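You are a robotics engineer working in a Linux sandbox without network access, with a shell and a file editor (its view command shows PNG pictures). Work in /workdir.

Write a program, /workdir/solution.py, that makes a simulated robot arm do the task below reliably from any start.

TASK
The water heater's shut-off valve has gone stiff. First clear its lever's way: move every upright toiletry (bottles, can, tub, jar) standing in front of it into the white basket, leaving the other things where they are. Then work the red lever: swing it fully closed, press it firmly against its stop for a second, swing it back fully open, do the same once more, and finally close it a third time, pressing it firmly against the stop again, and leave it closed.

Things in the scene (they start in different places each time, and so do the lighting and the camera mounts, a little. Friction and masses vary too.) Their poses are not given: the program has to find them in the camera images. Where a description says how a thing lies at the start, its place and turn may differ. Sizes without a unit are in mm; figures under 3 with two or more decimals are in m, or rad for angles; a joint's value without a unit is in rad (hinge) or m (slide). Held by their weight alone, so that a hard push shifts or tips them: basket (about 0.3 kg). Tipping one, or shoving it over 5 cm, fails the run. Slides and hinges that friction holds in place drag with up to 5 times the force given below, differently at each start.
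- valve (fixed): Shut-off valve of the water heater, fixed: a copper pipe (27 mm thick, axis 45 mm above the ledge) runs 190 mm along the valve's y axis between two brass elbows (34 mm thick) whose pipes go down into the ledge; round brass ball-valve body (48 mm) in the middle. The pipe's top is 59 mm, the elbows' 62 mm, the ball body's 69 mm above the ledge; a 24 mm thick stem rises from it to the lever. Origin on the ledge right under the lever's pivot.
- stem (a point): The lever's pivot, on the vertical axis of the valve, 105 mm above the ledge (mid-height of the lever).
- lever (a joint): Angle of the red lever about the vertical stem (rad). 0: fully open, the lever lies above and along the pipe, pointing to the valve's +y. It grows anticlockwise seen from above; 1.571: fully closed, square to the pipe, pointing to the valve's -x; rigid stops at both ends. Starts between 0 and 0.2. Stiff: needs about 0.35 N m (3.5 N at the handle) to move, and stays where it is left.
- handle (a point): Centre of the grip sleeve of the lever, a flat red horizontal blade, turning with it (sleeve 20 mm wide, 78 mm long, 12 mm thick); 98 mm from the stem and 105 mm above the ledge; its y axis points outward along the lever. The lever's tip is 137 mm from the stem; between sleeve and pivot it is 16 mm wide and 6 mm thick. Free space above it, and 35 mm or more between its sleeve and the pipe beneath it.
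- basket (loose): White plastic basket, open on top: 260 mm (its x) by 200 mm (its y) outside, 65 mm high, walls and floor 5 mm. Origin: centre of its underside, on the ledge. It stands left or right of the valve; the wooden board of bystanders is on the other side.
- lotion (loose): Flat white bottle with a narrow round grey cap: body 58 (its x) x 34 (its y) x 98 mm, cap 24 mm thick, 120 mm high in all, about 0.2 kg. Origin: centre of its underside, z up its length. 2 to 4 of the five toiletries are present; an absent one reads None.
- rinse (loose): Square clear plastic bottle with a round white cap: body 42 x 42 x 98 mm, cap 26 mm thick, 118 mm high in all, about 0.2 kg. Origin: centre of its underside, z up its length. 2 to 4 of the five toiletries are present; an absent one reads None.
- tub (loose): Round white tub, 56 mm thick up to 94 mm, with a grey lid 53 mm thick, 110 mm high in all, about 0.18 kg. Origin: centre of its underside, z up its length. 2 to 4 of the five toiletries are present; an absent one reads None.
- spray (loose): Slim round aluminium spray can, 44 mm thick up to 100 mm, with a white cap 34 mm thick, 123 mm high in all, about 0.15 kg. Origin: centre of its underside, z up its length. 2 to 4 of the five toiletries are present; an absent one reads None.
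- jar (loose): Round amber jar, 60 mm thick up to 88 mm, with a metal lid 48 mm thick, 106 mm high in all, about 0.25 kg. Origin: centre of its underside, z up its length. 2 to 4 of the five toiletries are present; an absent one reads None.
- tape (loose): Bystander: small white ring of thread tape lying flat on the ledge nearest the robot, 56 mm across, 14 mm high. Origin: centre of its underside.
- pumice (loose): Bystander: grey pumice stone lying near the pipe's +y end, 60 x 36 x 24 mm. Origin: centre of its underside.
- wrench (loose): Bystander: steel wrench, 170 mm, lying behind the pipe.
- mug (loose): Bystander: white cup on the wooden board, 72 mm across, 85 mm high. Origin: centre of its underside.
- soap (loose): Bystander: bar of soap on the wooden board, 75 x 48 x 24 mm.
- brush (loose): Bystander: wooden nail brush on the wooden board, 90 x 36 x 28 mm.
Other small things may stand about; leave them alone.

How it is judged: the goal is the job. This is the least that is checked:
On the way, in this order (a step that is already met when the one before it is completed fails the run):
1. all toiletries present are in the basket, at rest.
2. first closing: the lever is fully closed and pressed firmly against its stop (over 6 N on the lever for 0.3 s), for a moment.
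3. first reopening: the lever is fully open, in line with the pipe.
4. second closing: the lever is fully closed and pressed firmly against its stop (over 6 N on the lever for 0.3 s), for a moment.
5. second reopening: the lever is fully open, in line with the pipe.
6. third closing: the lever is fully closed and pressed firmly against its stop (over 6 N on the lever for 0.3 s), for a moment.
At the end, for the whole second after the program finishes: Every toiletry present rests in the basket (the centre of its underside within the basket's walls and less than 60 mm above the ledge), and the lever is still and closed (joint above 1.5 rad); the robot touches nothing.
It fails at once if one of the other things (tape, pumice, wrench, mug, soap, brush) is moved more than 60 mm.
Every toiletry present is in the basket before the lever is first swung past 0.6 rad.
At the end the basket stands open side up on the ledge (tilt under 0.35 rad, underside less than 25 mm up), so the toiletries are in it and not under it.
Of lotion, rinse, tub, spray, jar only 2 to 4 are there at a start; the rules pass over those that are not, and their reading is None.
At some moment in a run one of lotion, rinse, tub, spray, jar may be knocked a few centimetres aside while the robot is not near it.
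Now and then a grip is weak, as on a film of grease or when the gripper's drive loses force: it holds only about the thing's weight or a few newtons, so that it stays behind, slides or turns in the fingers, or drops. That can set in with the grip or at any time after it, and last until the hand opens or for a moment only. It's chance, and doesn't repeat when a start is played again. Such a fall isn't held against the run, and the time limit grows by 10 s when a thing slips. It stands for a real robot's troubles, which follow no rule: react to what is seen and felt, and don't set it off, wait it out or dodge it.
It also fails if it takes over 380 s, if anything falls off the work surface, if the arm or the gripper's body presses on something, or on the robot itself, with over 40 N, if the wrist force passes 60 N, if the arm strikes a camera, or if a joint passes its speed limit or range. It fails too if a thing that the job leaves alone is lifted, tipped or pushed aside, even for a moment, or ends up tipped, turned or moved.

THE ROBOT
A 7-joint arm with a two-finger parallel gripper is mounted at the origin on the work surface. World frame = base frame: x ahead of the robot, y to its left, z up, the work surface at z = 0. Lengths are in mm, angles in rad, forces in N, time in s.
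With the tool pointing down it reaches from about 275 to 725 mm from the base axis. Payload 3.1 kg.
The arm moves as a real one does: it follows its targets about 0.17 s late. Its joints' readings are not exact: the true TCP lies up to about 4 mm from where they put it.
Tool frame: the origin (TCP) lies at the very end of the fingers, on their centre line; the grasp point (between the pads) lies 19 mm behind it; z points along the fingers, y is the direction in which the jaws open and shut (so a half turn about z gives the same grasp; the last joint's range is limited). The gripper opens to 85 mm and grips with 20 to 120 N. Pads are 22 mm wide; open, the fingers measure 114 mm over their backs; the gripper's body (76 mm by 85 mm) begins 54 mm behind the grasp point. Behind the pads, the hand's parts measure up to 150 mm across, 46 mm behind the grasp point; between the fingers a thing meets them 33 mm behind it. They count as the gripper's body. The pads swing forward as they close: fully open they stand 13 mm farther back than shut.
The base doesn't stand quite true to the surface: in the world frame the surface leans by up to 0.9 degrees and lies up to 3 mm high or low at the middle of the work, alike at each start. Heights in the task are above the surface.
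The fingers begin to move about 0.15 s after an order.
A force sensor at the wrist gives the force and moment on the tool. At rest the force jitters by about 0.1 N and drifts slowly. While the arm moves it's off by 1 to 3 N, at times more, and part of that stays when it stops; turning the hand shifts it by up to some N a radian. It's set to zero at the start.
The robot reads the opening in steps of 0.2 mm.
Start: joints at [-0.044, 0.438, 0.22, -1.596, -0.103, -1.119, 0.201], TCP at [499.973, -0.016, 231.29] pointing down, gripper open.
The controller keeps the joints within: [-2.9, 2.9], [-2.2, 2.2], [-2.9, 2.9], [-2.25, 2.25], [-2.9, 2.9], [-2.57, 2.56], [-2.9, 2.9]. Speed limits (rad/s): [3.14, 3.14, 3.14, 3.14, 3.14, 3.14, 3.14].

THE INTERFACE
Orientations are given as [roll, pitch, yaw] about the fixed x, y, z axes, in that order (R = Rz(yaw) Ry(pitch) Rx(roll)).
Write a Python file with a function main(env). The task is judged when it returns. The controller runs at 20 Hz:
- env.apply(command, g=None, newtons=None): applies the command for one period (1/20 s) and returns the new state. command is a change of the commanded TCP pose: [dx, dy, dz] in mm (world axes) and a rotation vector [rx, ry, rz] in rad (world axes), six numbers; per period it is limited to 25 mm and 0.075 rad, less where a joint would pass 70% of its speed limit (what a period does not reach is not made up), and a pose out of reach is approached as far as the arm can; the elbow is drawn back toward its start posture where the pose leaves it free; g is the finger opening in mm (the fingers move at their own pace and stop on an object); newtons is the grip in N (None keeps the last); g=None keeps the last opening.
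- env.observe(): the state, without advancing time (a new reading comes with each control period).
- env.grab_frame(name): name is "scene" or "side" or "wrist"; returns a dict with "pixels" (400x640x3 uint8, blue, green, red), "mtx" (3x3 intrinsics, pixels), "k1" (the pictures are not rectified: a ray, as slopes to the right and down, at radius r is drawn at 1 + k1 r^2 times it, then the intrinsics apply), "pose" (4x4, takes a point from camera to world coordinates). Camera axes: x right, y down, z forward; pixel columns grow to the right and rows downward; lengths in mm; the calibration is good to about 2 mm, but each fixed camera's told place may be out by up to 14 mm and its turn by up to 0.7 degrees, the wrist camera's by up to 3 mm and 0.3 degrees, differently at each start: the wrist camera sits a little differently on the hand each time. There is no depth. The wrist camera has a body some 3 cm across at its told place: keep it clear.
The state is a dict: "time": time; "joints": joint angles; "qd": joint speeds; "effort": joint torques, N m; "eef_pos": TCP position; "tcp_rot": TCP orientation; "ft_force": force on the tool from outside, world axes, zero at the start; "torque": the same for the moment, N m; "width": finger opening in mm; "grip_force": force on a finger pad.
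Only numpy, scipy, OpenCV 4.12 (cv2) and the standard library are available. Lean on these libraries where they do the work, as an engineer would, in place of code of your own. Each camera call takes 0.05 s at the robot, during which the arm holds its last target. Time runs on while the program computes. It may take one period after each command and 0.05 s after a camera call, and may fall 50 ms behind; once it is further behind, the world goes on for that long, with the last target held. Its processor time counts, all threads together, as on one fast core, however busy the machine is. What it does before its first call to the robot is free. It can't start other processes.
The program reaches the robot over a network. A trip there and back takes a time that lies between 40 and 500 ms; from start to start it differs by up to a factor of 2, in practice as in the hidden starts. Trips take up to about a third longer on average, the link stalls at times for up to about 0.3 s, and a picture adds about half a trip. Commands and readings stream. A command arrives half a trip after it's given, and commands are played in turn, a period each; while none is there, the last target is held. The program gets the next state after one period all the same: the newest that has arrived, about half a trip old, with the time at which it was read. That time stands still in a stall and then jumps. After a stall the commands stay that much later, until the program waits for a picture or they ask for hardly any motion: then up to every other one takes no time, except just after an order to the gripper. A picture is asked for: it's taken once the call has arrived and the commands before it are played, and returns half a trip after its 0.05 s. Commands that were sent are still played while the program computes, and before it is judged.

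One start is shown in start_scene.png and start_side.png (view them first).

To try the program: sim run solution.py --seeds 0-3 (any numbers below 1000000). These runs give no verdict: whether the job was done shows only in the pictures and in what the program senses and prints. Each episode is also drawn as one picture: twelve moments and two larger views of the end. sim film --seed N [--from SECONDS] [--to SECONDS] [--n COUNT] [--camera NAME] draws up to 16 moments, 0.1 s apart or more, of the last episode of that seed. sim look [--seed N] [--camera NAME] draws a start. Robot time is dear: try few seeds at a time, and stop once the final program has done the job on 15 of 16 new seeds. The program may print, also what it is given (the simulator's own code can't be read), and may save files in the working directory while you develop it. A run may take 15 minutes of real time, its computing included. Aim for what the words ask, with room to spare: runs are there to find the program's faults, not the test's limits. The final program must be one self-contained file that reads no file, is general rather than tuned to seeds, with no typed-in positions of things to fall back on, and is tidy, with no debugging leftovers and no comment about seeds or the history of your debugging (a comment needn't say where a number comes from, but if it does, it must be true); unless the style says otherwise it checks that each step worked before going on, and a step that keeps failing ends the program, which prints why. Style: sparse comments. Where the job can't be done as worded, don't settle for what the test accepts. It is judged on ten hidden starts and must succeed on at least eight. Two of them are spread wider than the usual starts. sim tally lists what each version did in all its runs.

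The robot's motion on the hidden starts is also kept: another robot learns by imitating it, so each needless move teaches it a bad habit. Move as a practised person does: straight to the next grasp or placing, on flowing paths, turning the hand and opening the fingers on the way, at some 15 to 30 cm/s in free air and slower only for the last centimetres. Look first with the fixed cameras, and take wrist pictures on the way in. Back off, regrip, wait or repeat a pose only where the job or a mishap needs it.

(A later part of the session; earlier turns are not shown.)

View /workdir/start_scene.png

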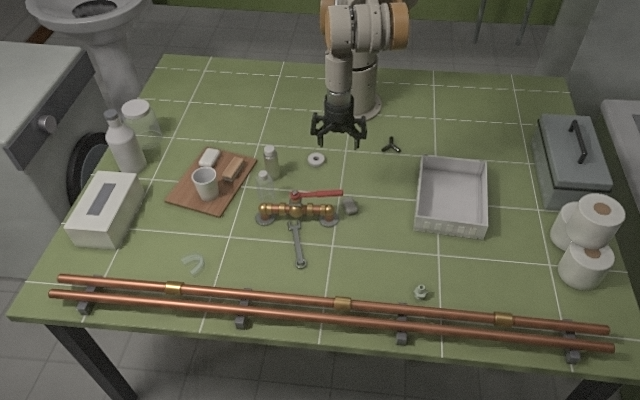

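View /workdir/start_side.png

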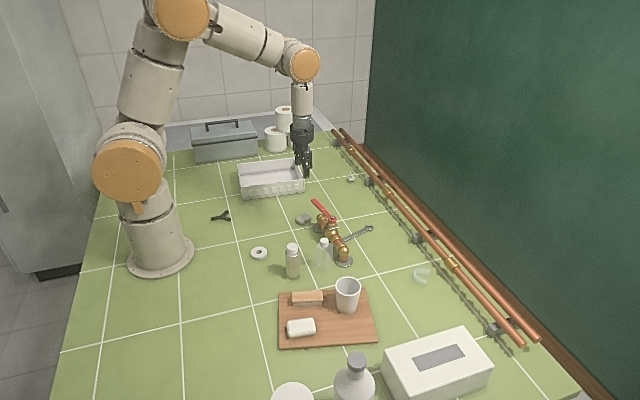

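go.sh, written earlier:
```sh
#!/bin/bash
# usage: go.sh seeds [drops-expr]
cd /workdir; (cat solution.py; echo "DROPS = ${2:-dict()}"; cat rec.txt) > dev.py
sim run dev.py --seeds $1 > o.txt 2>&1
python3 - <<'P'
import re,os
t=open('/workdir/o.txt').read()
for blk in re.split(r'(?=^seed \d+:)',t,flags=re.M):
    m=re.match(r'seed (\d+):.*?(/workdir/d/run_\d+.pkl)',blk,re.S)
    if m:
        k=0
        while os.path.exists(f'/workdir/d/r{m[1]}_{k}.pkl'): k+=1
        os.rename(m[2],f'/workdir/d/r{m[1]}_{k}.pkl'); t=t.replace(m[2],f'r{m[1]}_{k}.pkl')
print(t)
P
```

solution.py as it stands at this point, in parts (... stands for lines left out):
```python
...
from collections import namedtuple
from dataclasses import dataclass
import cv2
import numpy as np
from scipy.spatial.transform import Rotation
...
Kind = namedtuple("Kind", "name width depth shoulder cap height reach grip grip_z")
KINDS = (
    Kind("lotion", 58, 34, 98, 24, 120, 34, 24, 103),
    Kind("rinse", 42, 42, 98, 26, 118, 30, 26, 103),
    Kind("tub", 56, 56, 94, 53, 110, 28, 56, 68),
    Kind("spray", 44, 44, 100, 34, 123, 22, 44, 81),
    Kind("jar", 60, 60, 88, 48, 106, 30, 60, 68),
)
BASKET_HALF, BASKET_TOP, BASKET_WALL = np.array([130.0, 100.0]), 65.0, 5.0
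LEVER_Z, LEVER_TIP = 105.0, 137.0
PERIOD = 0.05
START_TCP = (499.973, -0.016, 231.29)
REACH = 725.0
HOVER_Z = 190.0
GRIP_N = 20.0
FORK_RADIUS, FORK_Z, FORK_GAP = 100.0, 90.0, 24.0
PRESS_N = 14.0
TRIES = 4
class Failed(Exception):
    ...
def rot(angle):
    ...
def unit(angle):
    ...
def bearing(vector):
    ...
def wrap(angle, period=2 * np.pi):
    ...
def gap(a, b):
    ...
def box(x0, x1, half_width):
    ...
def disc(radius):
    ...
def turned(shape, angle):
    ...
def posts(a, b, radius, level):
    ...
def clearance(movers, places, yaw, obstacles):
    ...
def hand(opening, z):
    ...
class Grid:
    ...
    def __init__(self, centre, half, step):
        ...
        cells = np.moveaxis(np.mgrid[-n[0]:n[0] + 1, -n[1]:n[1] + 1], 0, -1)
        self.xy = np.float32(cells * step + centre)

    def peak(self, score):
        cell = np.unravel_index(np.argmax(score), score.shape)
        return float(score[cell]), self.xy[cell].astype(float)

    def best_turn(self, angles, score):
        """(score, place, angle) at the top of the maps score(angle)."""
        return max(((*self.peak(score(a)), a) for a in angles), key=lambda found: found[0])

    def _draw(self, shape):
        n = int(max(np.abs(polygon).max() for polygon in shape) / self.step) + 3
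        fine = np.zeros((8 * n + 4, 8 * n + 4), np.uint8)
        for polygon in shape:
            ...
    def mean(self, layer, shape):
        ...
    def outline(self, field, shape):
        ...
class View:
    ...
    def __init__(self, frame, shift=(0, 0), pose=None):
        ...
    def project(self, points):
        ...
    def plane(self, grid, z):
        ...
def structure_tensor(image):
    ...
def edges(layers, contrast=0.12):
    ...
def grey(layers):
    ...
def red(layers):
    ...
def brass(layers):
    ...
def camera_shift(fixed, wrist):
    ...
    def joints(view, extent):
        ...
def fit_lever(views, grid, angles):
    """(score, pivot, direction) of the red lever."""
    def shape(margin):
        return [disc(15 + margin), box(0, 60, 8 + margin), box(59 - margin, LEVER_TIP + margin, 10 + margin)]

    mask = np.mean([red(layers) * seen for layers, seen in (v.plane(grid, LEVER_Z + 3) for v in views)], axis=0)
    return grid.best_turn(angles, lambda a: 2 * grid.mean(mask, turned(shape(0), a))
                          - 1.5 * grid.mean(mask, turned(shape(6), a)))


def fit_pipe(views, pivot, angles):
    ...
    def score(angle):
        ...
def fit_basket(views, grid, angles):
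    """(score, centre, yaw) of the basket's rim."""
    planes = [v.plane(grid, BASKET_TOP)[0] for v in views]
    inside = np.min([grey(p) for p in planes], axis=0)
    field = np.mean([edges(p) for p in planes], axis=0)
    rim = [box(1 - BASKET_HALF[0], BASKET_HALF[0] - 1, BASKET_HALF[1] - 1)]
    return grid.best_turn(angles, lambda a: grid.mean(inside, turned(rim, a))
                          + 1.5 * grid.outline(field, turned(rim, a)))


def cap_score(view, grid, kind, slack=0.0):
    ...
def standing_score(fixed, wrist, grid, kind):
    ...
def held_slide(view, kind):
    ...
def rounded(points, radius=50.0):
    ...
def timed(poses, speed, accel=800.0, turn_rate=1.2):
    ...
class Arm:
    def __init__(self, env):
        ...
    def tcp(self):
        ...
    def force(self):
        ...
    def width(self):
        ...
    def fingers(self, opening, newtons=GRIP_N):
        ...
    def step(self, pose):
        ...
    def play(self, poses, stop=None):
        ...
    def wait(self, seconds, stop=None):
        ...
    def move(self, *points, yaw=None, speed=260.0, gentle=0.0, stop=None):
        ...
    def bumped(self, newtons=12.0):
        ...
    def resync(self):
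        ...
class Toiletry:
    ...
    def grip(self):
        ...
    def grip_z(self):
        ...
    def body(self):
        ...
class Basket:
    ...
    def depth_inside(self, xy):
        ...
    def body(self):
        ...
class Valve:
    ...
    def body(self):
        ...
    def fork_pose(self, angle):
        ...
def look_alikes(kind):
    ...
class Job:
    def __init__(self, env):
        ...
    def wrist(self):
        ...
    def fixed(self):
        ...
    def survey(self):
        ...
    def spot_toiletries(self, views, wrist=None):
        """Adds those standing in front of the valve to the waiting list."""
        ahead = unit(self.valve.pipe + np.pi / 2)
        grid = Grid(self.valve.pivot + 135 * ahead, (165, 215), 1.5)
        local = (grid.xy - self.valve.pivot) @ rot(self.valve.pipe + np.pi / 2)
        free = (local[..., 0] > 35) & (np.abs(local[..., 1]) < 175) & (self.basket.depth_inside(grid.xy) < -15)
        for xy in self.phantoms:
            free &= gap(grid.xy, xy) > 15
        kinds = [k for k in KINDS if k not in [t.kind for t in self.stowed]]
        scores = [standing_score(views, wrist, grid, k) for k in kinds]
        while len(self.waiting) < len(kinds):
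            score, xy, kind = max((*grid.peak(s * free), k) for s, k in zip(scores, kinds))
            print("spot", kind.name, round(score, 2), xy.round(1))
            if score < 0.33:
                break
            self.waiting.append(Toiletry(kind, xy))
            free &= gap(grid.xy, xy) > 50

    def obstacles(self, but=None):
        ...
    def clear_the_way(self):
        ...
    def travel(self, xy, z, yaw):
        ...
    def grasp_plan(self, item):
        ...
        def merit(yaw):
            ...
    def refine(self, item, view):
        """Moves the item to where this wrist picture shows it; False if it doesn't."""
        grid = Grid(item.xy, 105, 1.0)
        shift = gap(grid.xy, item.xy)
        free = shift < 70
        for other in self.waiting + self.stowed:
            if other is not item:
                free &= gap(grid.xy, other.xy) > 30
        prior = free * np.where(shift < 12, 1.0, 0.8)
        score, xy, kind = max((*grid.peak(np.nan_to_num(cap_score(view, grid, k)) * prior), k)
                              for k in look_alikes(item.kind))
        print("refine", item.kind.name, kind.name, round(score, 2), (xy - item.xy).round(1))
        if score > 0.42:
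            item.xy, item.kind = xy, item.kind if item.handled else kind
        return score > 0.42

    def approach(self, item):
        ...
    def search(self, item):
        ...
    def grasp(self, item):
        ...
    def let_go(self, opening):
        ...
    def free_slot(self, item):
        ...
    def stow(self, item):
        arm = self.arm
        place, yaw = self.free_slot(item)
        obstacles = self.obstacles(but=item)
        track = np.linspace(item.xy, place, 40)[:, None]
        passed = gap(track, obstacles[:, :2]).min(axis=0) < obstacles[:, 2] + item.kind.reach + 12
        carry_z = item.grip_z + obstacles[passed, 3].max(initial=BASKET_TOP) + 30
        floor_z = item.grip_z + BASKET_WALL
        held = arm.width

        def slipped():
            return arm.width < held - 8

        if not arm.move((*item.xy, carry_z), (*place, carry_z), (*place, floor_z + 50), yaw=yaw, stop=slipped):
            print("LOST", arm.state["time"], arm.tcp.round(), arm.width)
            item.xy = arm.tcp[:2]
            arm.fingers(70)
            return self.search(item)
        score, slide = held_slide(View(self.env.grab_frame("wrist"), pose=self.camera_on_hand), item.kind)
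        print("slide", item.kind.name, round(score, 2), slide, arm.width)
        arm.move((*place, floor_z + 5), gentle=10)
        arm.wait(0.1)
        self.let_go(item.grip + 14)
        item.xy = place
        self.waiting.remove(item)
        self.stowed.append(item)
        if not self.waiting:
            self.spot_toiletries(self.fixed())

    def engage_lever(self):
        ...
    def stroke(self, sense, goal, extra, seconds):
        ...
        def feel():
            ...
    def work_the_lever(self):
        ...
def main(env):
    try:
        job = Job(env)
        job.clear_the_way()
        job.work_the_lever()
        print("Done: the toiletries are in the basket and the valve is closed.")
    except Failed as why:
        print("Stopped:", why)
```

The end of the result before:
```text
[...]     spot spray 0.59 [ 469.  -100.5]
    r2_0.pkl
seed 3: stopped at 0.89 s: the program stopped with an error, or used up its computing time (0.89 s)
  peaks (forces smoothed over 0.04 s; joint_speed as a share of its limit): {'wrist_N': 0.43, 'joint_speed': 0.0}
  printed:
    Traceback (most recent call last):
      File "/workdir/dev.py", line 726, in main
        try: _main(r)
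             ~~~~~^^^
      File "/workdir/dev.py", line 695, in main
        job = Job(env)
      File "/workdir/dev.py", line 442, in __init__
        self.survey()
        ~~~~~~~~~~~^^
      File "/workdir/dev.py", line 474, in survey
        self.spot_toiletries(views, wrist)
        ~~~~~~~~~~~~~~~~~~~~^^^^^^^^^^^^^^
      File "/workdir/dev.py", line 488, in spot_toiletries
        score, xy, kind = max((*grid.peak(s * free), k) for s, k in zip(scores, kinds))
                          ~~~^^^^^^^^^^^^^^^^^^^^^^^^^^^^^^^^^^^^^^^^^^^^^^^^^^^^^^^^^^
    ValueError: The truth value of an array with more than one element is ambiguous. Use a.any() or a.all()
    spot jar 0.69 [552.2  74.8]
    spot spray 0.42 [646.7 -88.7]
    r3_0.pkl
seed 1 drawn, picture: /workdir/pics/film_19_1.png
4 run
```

```bash
cd /workdir; cat > lg.py <<'E'
import pickle,sys,numpy as np
np.set_printoptions(suppress=True,precision=1,linewidth=200)
fr,log=pickle.load(open(f'd/{sys.argv[1]}.pkl','rb'))
a,b=map(float,sys.argv[2:4]); c=np.array([499.973,-0.016,231.29])
for cmd,g,s in log:
    c=c+cmd[:3]
    if a<=s['time']<=b: print(round(s['time'],2),c,g,s['eef_pos'],s['ft_force'],round(s['width'],1),round(s['grip_force'],1))
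E
python3 lg.py r1_0 3.5 5.6; echo; python3 lg.py r1_0 9.4 10.9; echo; python3 lg.py r1_0 14.3 16
```

View /workdir/pics/film_19_1.png

```text
3.52 [586.   17.5  68. ] None [585.8  15.5  85.9] [-1.6 -0.3 -0.6] 82.0 0.0
3.58 [586.   17.5  68. ] None [585.9  15.5  80.2] [-0.3 -0.3 -1.2] 82.0 0.0
3.62 [586.   17.5  68. ] 0.0 [586.3  15.7  76.7] [ 0.3 -0.4 -0.9] 82.0 0.0
3.67 [586.   17.5  68. ] None [586.5  16.   74.3] [-0.2 -0.  -0.6] 82.0 0.0
3.73 [586.   17.5  68. ] None [586.5  16.6  71.5] [ 0.5  0.2 -0.8] 82.0 0.0
3.77 [586.   17.5  68. ] None [586.3  17.   70. ] [ 0.1  0.2 -0.4] 82.0 0.0
3.82 [586.   17.5  68. ] None [586.3  17.2  69.4] [ 0.3 -0.  -0.3] 82.0 0.0
3.87 [586.   17.5  68. ] None [586.4  17.4  69.1] [-0.   0.  -0.2] 82.0 0.0
3.92 [586.   17.5  68. ] None [586.6  17.5  69. ] [-0.1 -0.1 -0.1] 77.6 0.0
3.97 [586.   17.5  68. ] None [586.6  17.5  68.9] [ 0.1 -0.  -0.1] 71.8 0.0
4.03 [586.   17.5  68. ] None [586.5  17.3  68.8] [-0.9 -3.2  0.9] 63.6 0.0
4.08 [586.   17.5  68. ] None [586.8  17.4  69.1] [-1.2 -0.5 -1.1] 59.2 22.4
4.12 [586.   17.5  68. ] None [586.9  17.5  69. ] [-1.1 -0.2  9.1] 59.2 23.5
4.17 [586.   17.5  69. ] None [586.9  17.4  69. ] [-0.3  0.3  5.3] 59.2 23.1
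4.22 [586.   17.5  71.8] None [586.9  17.4  69. ] [-0.4 -0.2  6. ] 59.2 23.2
4.28 [586.   17.5  76.6] None [586.8  17.4  68.9] [ 0.8 -0.2  2.3] 59.2 23.0
4.32 [586.   17.5  83.3] None [586.7  17.4  68.7] [ 0.8 -0.3  2. ] 59.2 23.2
4.38 [586.   17.5  92. ] None [586.7  17.4  68.7] [ 0.4 -0.4  2.6] 59.2 23.2
4.42 [586.   17.5 102.5] None [586.7  17.5  68.7] [ 0.6 -0.3  2.4] 59.2 23.3
4.47 [586.   17.5 114.8] None [586.7  17.4  68.7] [ 0.5 -0.2  1.8] 59.2 23.2
4.53 [585.3  16.6 127.2] None [585.8  17.4  68.7] [ 2.9  0.8 -1.9] 59.2 22.9
4.58 [583.5  14.1 138. ] None [582.2  16.3  70.3] [-0.  -0.4 -3.3] 58.9 22.0
4.62 [580.6  10.1 146.6] None [580.5  15.7  74.5] [-0.1 -0.8 -3.2] 58.9 21.9
4.67 [576.8   4.8 153.4] None [580.4  16.4  82.6] [ 0.1 -1.9 -3.7] 58.0 21.4
4.72 [571.8  -2.1 158.4] None [582.2  18.5  94.9] [ 0.7 -1.8  1. ] 49.4 0.0
4.78 [571.9  -1.9 159.3] 70.0 [583.2  19.2 106.3] [ 0.8  1.6 -0.6] 43.8 0.0
4.82 [572.2  -1.4 161.9] None [583.2  18.6 116. ] [ 0.   0.6 -0.2] 37.3 0.0
4.87 [572.6  -0.6 166.4] None [582.7  16.8 127.1] [0.9 1.  0.6] 29.4 0.0
4.92 [573.2   0.5 172.6] None [580.7  13.2 138.3] [-0.9  0.6 -0.6] 20.0 0.0
4.97 [573.9   2.  180.7] None [579.9   9.8 145.7] [ 0.  -0.9  1.1] 13.3 0.0
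5.02 [574.8   3.8 190.5] None [578.6   5.4 153. ] [-0.3 -1.7  2.4] 5.4 0.0
5.07 [575.9   5.9 202. ] None [576.3   2.5 157.1] [-0.5 -0.9  0.8] 4.0 0.0
5.12 [577.    8.2 214.2] None [573.4   0.5 160.3] [ 0.6 -0.7  0.1] 12.3 0.0
5.17 [578.2  10.4 226.3] None [570.6  -0.6 163.2] [-0.7 -1.5 -0.3] 19.8 0.0
5.22 [579.2  12.5 237.9] None [569.1  -0.2 166.6] [-0.8 -0.2 -1.6] 26.1 0.0
5.28 [580.1  14.3 247.7] None [569.6   1.5 174.6] [-0.  -0.8 -1.6] 34.7 0.0
5.33 [580.9  15.8 255.7] None [571.    3.2 183.8] [-1.  -0.6 -0.1] 42.2 0.0
5.38 [581.5  17.  262. ] None [572.3   4.9 194.2] [-0.5 -0.5 -2. ] 49.6 0.0
5.42 [581.9  17.8 266.4] None [573.5   6.6 203.6] [-0.2 -0.6 -1.5] 55.7 0.0
5.47 [582.1  18.3 269.1] None [575.    8.7 215.2] [-0.2 -0.2  0.1] 63.1 0.0
5.52 [582.2  18.5 270. ] None [576.5  10.8 226.7] [-0.2  0.1  1.5] 69.4 0.0
5.57 [582.2  18.5 270. ] None [577.8  12.9 237.1] [2.3 0.5 1.4] 69.9 0.0

9.41 [454.  179.5 103. ] None [453.8 180.1 108.5] [-0.   0.3 -0.7] 48.0 0.0
9.46 [454.  179.5 103. ] None [453.8 180.  106.3] [-0.1  0.2 -0.6] 48.0 0.0
9.5 [454.  179.5 103. ] None [453.8 179.8 105. ] [-0.1 -0.2 -0.5] 48.0 0.0
9.56 [454.  179.5 103. ] None [453.9 179.8 104.1] [0.2 0.1 0.1] 48.0 0.0
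9.61 [454.  179.5 103. ] None [454.1 179.8 103.9] [0.  0.  0.2] 48.0 0.0
9.65 [454.  179.5 103. ] None [454.1 179.7 103.7] [ 0.2 -0.2  0.1] 44.5 0.0
9.7 [454.  179.5 103. ] None [454.1 179.5 103.6] [ 0.2 -0.1  0.2] 37.3 0.0
9.76 [454.  179.5 103. ] None [454.1 179.3 103.4] [ 0.2 -0.   0.5] 28.4 0.2
9.8 [454.  179.5 103. ] None [454.  178.9 103.4] [-0.4 -2.5  5.9] 23.1 22.9
9.86 [454.  179.5 103. ] None [454.  178.7 103.4] [-0.6 -0.8  6.2] 23.1 21.7
9.91 [454.  179.5 104. ] None [454.  178.6 103.4] [-0.7 -0.2  6.2] 23.1 21.7
9.95 [454.  179.5 107. ] None [454.  178.5 103.3] [-0.9 -0.2  7.7] 23.1 21.8
10.01 [454.  179.5 112. ] None [453.7 178.2 103.1] [ 0.3 -0.9  2.4] 23.1 21.6
10.05 [454.  179.5 118.9] None [453.6 178.1 102.9] [ 0.8 -0.7  2.3] 23.1 21.8
10.1 [454.  179.5 127.9] None [453.3 178.1 102.8] [ 1.1 -1.   2.3] 23.1 21.9
10.15 [454.  179.5 138.8] None [452.9 178.2 102.7] [ 0.6 -1.   2.1] 23.1 22.0
10.2 [454.  179.5 151.5] None [452.9 178.8 102.7] [-0.2 -0.5 -0.9] 23.1 21.7
10.25 [453.7 178.  164.1] None [452.6 179.3 103.2] [ 1.1  0.6 -2.3] 23.1 21.2
10.31 [453.1 174.6 174.7] None [451.2 178.2 106.7] [ 0.8 -1.3 -3.2] 22.8 19.7
10.36 [452.1 169.4 183.1] None [451.3 177.7 113.3] [ 0.8 -0.8 -2.1] 22.4 19.6
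10.41 [450.7 162.4 189.6] None [451.8 178.1 122.1] [ 0.2 -1.1 -1.1] 18.9 0.0
10.46 [449.  153.4 194.3] None [452.  179.2 132.2] [ 0.4 -0.2  0.1] 10.7 0.0
10.51 [449.1 153.8 195.2] 70.0 [452.2 179.9 143.5] [ 1.1 -0.9 -0.8] 2.6 0.0
10.55 [449.2 154.7 197.9] None [452.5 179.4 153.2] [ 0.  -0.7 -0.6] 0.2 0.0
10.61 [449.3 156.2 202.4] None [452.6 176.9 165.9] [1.2 0.5 0.1] 0.0 0.0
10.65 [449.6 158.3 208.6] None [452.3 173.6 173.8] [0.7 0.1 0.1] 0.0 0.0
10.7 [449.9 161.1 216.7] None [451.4 168.5 181.6] [-0.1 -0.6  1.7] 0.0 0.0
10.76 [450.3 164.4 226.6] None [450.5 163.1 188.4] [-0.4 -0.   0.3] 0.0 0.0
10.81 [450.7 168.2 237.8] None [449.4 159.7 192.1] [-0.7 -0.1  0.2] 3.5 0.0
10.86 [451.1 171.6 247.6] None [448.2 157.7 195.2] [-0.7 -0.2 -0.1] 10.7 0.0

14.33 [544.  193.  103.9] None [545.8 191.5 133.2] [-0.5 -0.2 -0. ] 48.0 0.0
14.38 [544. 193. 103.] None [545.5 191.5 125.5] [-0.1 -0.2  0.4] 48.0 0.0
14.44 [544. 193. 103.] None [545.2 191.4 118.5] [-0.2  0.3 -1.2] 48.0 0.0
14.48 [544. 193. 103.] None [545.1 191.4 114.9] [-0.5  0.3 -0.9] 48.0 0.0
14.54 [544. 193. 103.] 0.0 [545.2 191.8 111. ] [ 0.1  0.2 -0.1] 48.0 0.0
14.58 [544. 193. 103.] None [545.2 192.1 108.8] [-0.2  0.4 -0.2] 48.0 0.0
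14.63 [544. 193. 103.] None [544.9 192.5 106.5] [ 0.2  0.2 -0.2] 48.0 0.0
14.68 [544. 193. 103.] None [544.5 192.8 105. ] [ 0.  -0.2 -0.2] 48.0 0.0
14.73 [544. 193. 103.] None [544.4 193.  104.2] [-0.2 -0.1 -0. ] 48.0 0.0
14.78 [544. 193. 103.] None [544.5 193.1 103.9] [ 0.2 -0.3  0.1] 48.0 0.0
14.83 [544. 193. 103.] None [544.6 193.2 103.9] [ 0.2 -0.2  0.1] 44.5 0.0
14.89 [544. 193. 103.] None [544.6 193.3 103.8] [ 0.3 -0.2  0.1] 35.9 0.0
14.93 [544. 193. 103.] None [544.5 193.1 103.7] [-0.1 -0.8  1.4] 29.8 0.8
14.98 [544. 193. 103.] None [544.6 193.  103.7] [ 0.5 -0.5  1.5] 24.9 21.2
15.03 [544. 193. 103.] None [544.5 193.  103.7] [ 0.  -0.9  3.4] 24.9 21.4
15.08 [544. 193. 104.] None [544.5 193.  103.7] [ 0.1 -0.8  3.8] 24.9 21.4
15.13 [544.  193.  106.9] None [544.5 192.9 103.7] [ 0.2 -0.8  4.4] 24.9 21.4
15.19 [544.  193.  111.8] None [544.6 192.9 103.6] [ 0.1 -0.9  5.4] 24.9 21.5
15.24 [544.  193.  118.7] None [544.5 192.9 103.6] [ 0.3 -0.8  6.2] 24.9 21.6
15.29 [544.  193.  127.5] None [544.5 192.9 103.6] [ 0.3 -0.9  6.1] 24.9 21.6
15.33 [544.  193.  138.3] None [544.6 192.9 103.6] [ 0.3 -0.9  6.1] 24.9 21.6
15.38 [544.  193.  150.9] None [544.5 192.9 103.6] [ 0.3 -1.   6.2] 24.9 21.6
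15.43 [543.5 191.7 163.4] None [544.1 192.7 103.7] [2.  0.7 2.2] 24.9 21.2
15.48 [542.3 188.6 174.1] None [540.8 190.9 104.7] [-0.4 -1.1 -4.5] 24.9 20.9
15.54 [540.5 183.7 182.6] None [538.7 189.4 111.1] [-1.9 -1.5 -4.4] 24.9 20.9
15.59 [538.  177.3 189.2] None [539.7 191.1 120.5] [-0.5 -0.3 -3.5] 24.9 20.9
15.64 [534.8 169.  194. ] None [540.8 193.2 131.5] [-0.3  0.6 -3.4] 24.9 20.9
15.69 [530.9 158.6 197. ] None [541.1 193.6 143. ] [-0.3  1.1 -3.8] 24.9 20.9
15.73 [526.4 146.7 198. ] None [541.2 192.7 152.6] [ 0.2  1.5 -3.2] 24.9 20.9
15.78 [521.8 134.7 198. ] None [540.9 190.5 163.5] [ 0.9  0.9 -2.7] 24.9 20.9
15.84 [517.2 122.7 198. ] None [539.6 185.9 174.3] [-0.6 -0.5 -2.4] 24.9 20.9
15.88 [512.7 110.6 198. ] None [539.3 182.3 181.3] [ 0.1  0.3 -1.6] 24.9 20.9
15.94 [508.1  98.6 198. ] None [537.7 176.  189.1] [ 2.4  1.  -0.8] 24.9 20.9
15.98 [503.5  86.6 198. ] None [534.5 168.7 192.5] [ 1.5  1.5 -0.8] 24.9 20.9
```

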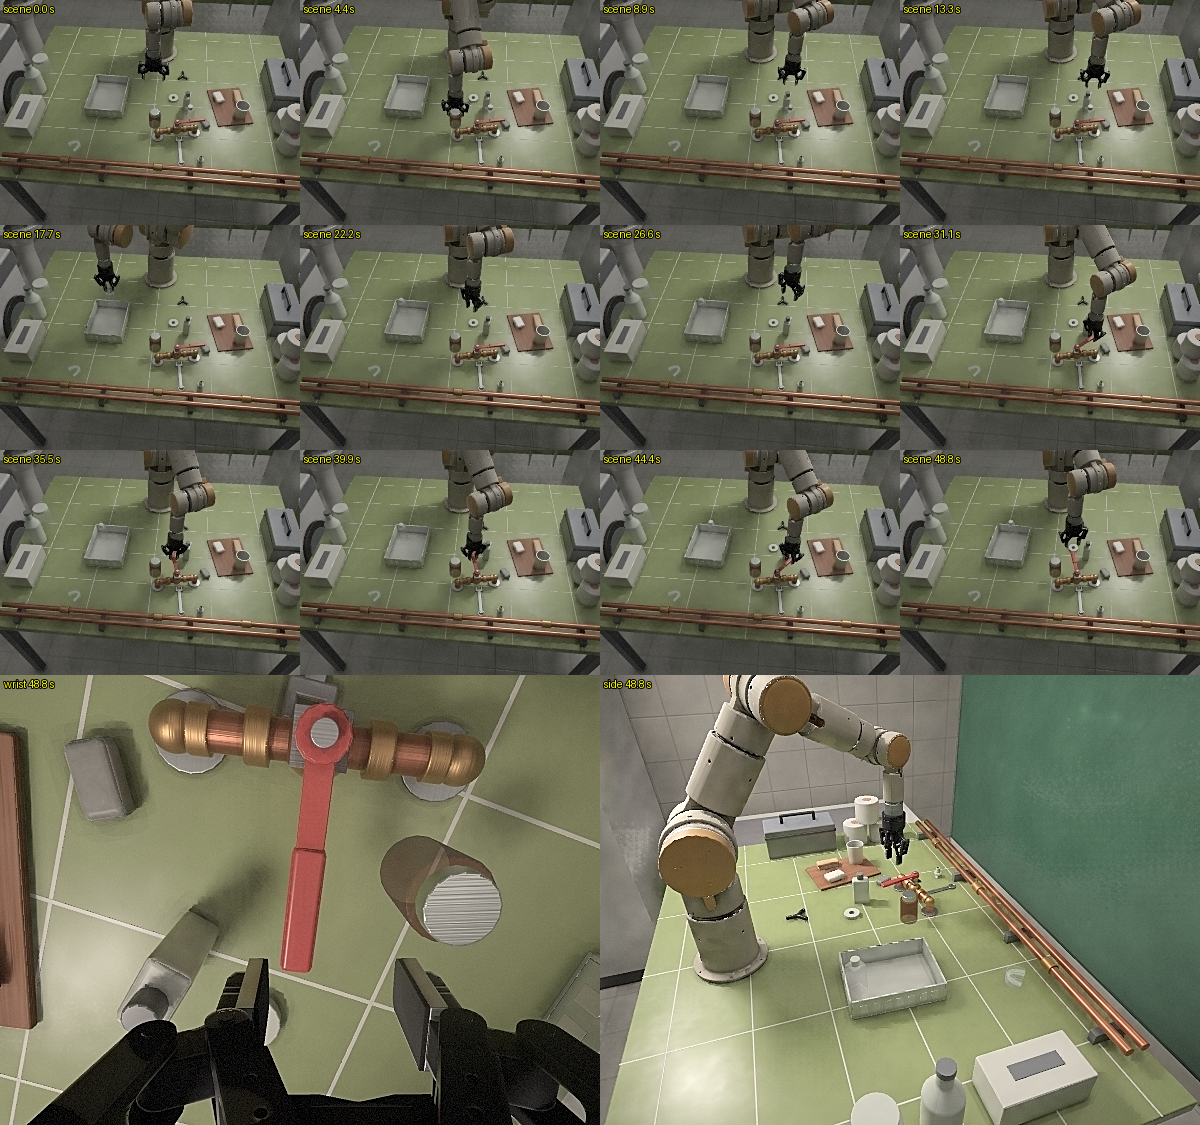

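```bash
cd /workdir; python3 - <<'E'
s=open('solution.py').read()
s=s.replace('''    def best_turn(self, angles, score):
        """(score, place, angle) at the top of the maps score(angle)."""
        return max(((*self.peak(score(a)), a) for a in angles), key=lambda found: found[0])''','''    def best(self, options, score):
        """(score, place, option) at the top of the maps score(option)."""
        return max(((*self.peak(score(o)), o) for o in options), key=lambda found: found[0])''')
s=s.replace('grid.best_turn(','grid.best(')
s=s.replace('''        scores = [standing_score(views, wrist, grid, k) for k in kinds]''','''        scores = {k: standing_score(views, wrist, grid, k) for k in kinds}''')
s=s.replace('''max((*grid.peak(s * free), k) for s, k in zip(scores, kinds))''','''grid.best(kinds, lambda k: scores[k] * free)''')
s=s.replace('''max((*grid.peak(np.nan_to_num(cap_score(view, grid, k)) * prior), k)
                              for k in look_alikes(item.kind))''','''grid.best(look_alikes(item.kind), lambda k: np.nan_to_num(cap_score(view, grid, k)) * prior)''')
open('solution.py','w').write(s)
E
cp solution.py keep.py; sed -i 's/^        job.work_the_lever()/        pass/; s/^            self.spot_toiletries(self.fixed())/            self.fixed()/' solution.py; ./go.sh 0 '{1:27,2:34,3:30,4:38}' > o1.txt;  ./go.sh 6 '{1:27,2:30,3:36,4:33}' >> o1.txt; ./go.sh 9 '{1:29,2:30,3:33,4:30}' >> o1.txt; ./go.sh 3-4 '{1:31,2:34,3:30}' >> o1.txt; cp keep.py solution.py; grep -v -e spot -e survey o1.txt
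```

```text
seed 0: ran (32.56 s, 0.78 s of it while the program computed)
  peaks (forces smoothed over 0.04 s; joint_speed as a share of its limit): {'wrist_N': 9.51, 'joint_speed': 0.34}
  printed:
    refine tub tub 0.74 [ 0. -1.]
    grip tub tub 55.221 22.42396742105484 [1.  0.6 8.4] [-0.4 -0.6  0.4]
    slot [ 615. -262.] 0.46 17.5
    inject drop
    LOST 5.875 [ 551. -140.  164.] 40.309
    SEARCH tub [ 551.02 -140.2 ]
    refine jar jar 0.81 [ 0. -1.]
    grip jar jar 59.181999999999995 23.21252793073654 [-1.3  1.1 10.7] [ 0.4 -0.8  0.7]
    slot [ 615. -262.] 0.46 15.5
    inject drop
    LOST 13.4167 [ 571. -123.  210.] 44.269999999999996
    SEARCH jar [ 570.57 -122.92]
    refine rinse rinse 0.79 [ 0. -1.]
    grip rinse rinse 24.930999999999997 20.163517892360687 [0.2 0.9 3.4] [ 0.8 -0.1  0.7]
    slot [ 461. -273.] 0.46 15.5
    inject drop
    LOST 20.75 [536.   6. 243.] 9.786
    SEARCH rinse [536.47   5.63]
    refine spray spray 0.61 [0. 0.]
    grip spray spray 43.105 21.338262856006622 [-0.7  0.8  6.4] [ 0.7 -0.4  0.7]
    slot [ 622. -269.] 0.46 16.7
    inject drop
    LOST 28.2833 [560. -54. 231.] 34.484
    SEARCH spray [559.99 -54.27]
    Done: the toiletries are in the basket and the valve is closed.
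    r0_1.pkl
seed 0 drawn, picture: /workdir/pics/film_20_0.png
1 run

seed 6: ran (27.97 s, 0.79 s of it while the program computed)
  peaks (forces smoothed over 0.04 s; joint_speed as a share of its limit): {'wrist_N': 16.17, 'joint_speed': 0.31}
  printed:
    refine spray spray 0.71 [0. 0.]
    grip spray spray 43.105 20.908288657665253 [-0.6  0.7  6.1] [ 0.6 -0.1  0.7]
    slot [456. 510.] -0.12 16.7
    inject drop
    LOST 5.55 [465. 316. 177.] 30.523000000000003
    SEARCH spray [465.05 315.52]
    refine jar jar 0.78 [0. 1.]
    grip jar jar 59.181999999999995 22.940373122692108 [-0.8  0.   7.2] [ 0.7 -0.6  0.9]
    slot [462. 502.] -0.38 15.5
    LOST 11.3167 [503.  59. 105.] 44.736
    SEARCH jar [502.85  59.5 ]
    refine rinse rinse 0.72 [0. 0.]
    grip rinse rinse 24.930999999999997 21.672732532024384 [0.3 0.4 1.8] [ 0.3 -0.5  0.7]
    slot [462. 502.] -0.38 15.5
    inject drop
    LOST 17.8833 [541. 204. 256.] 14.911999999999999
    SEARCH rinse [540.74 203.6 ]
    refine lotion lotion 0.47 [14. 49.]
    grip lotion lotion 22.834 22.574487626552582 [-0.8 -1.8  6.8] [ 0.1 -0.7  0.5]
    slot [469. 495.] -0.68 18.5
    inject drop
    LOST 24.7333 [506. 195. 257.] 10.252
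    SEARCH lotion [506.12 194.63]
    Done: the toiletries are in the basket and the valve is closed.
    r6_0.pkl
seed 6 drawn, picture: /workdir/pics/film_21_6.png
1 run

seed 9: ran (30.62 s, 0.79 s of it while the program computed)
  peaks (forces smoothed over 0.04 s; joint_speed as a share of its limit): {'wrist_N': 9.79, 'joint_speed': 0.22}
  printed:
    refine spray spray 0.77 [0. 2.]
    grip spray spray 43.105 21.11510396003723 [-0.3  1.3  8.7] [ 0.3 -0.2  0.6]
    slot [353. 442.] 0.0 16.7
    inject drop
    LOST 5.9167 [396. 291. 177.] 30.523000000000003
    SEARCH spray [395.91 291.01]
    refine rinse rinse 0.71 [ 0. -1.]
    grip rinse rinse 24.930999999999997 20.781980752944946 [-0.7  1.1  5.2] [ 0.5 -0.8  0.6]
    slot [514. 456.] 0.0 15.5
    inject drop
    LOST 13.0833 [492. 211. 198.] 12.349
    SEARCH rinse [491.93 211.45]
    refine lotion lotion 0.52 [-1.  0.]
    grip lotion lotion 23.067 21.610318422317505 [0.2 0.7 3.6] [ 0.3 -0.6  0.7]
    slot [369. 430.] 0.0 18.5
    inject drop
    LOST 20.3583 [495.  95. 256.] 10.485
    SEARCH lotion [495.42  95.5 ]
    refine jar jar 0.82 [-1. -1.]
    grip jar jar 58.949 22.559046149253845 [-0.7 -0.1  8.3] [ 0.7 -0.2  0.8]
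    slot [514. 456.] 0.0 15.5
    inject drop
    LOST 27.075 [474.  69. 219.] 46.6
    SEARCH jar [473.85  68.67]
    Done: the toiletries are in the basket and the valve is closed.
    r9_0.pkl
seed 9 drawn, picture: /workdir/pics/film_22_9.png
1 run

seed 3: ran (20.5 s, 0.79 s of it while the program computed)
  peaks (forces smoothed over 0.04 s; joint_speed as a share of its limit): {'wrist_N': 8.38, 'joint_speed': 0.25}
  printed:
    refine spray spray 0.49 [-4.  1.]
    grip spray spray 36.814 18.432571169687435 [-1.1 -0.6  6.3] [ 0.3 -0.5  0.8]
    refine spray spray 0.51 [1. 0.]
    grip spray spray 36.581 18.479954007198103 [-1.3 -0.4  6.2] [ 0.4 -0.2  0.9]
    refine spray spray 0.51 [0. 0.]
    grip spray spray 36.581 18.56542215391528 [-1.4 -0.3  6.5] [ 0.4 -0.2  0.9]
    refine spray spray 0.52 [0. 1.]
    grip spray spray 36.348 18.492995887063444 [-1.2 -0.5  6.2] [ 0.4 -0.2  0.9]
    refine spray spray 0.51 [0. 0.]
    grip spray spray 36.115 18.710580201004632 [-0.9 -0.5  7. ] [ 0.4 -0.2  0.9]
    refine spray spray 0.51 [0. 1.]
    grip spray spray 36.115 19.271040106428927 [-1.  -0.3  5.9] [ 0.4 -0.2  0.8]
    Stopped: the spray would not go into the basket
    r3_1.pkl
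seed 4: ran (23.34 s, 0.82 s of it while the program computed)
  peaks (forces smoothed over 0.04 s; joint_speed as a share of its limit): {'wrist_N': 10.67, 'joint_speed': 0.24}
  printed:
    refine rinse lotion 0.62 [ 2. 11.]
    grip lotion lotion 23.067 21.20917797088623 [0.5 0.6 2.5] [-0.1 -0.4  0.3]
    slot [ 485. -398.] 0.0 18.5
    inject drop
    LOST 6.5583 [ 513. -340.  200.] 9.32
    SEARCH lotion [ 513.1 -339.6]
    refine tub tub 0.69 [-1. -3.]
    grip tub tub 55.221 22.50209927558899 [0.4 0.3 8. ] [ 0.2 -0.5  0.6]
    slot [ 612. -318.] 0.0 17.5
    LOST 12.8417 [ 488. -174.  127.] 39.144
    SEARCH tub [ 487.53 -173.62]
    refine spray spray 0.54 [0. 0.]
    grip spray spray 43.105 21.284998655319214 [ 0.4 -0.   6.7] [ 0.3 -0.7  0.6]
    slot [ 470. -410.] 0.39 16.7
    inject drop
    LOST 19.7333 [ 495. -134.  232.] 33.086
    SEARCH spray [ 495.27 -134.49]
    Done: the toiletries are in the basket and the valve is closed.
    r4_0.pkl
seed 3 drawn, picture: /workdir/pics/film_24_3.png
seed 4 drawn, picture: /workdir/pics/film_24_4.png
2 run
```

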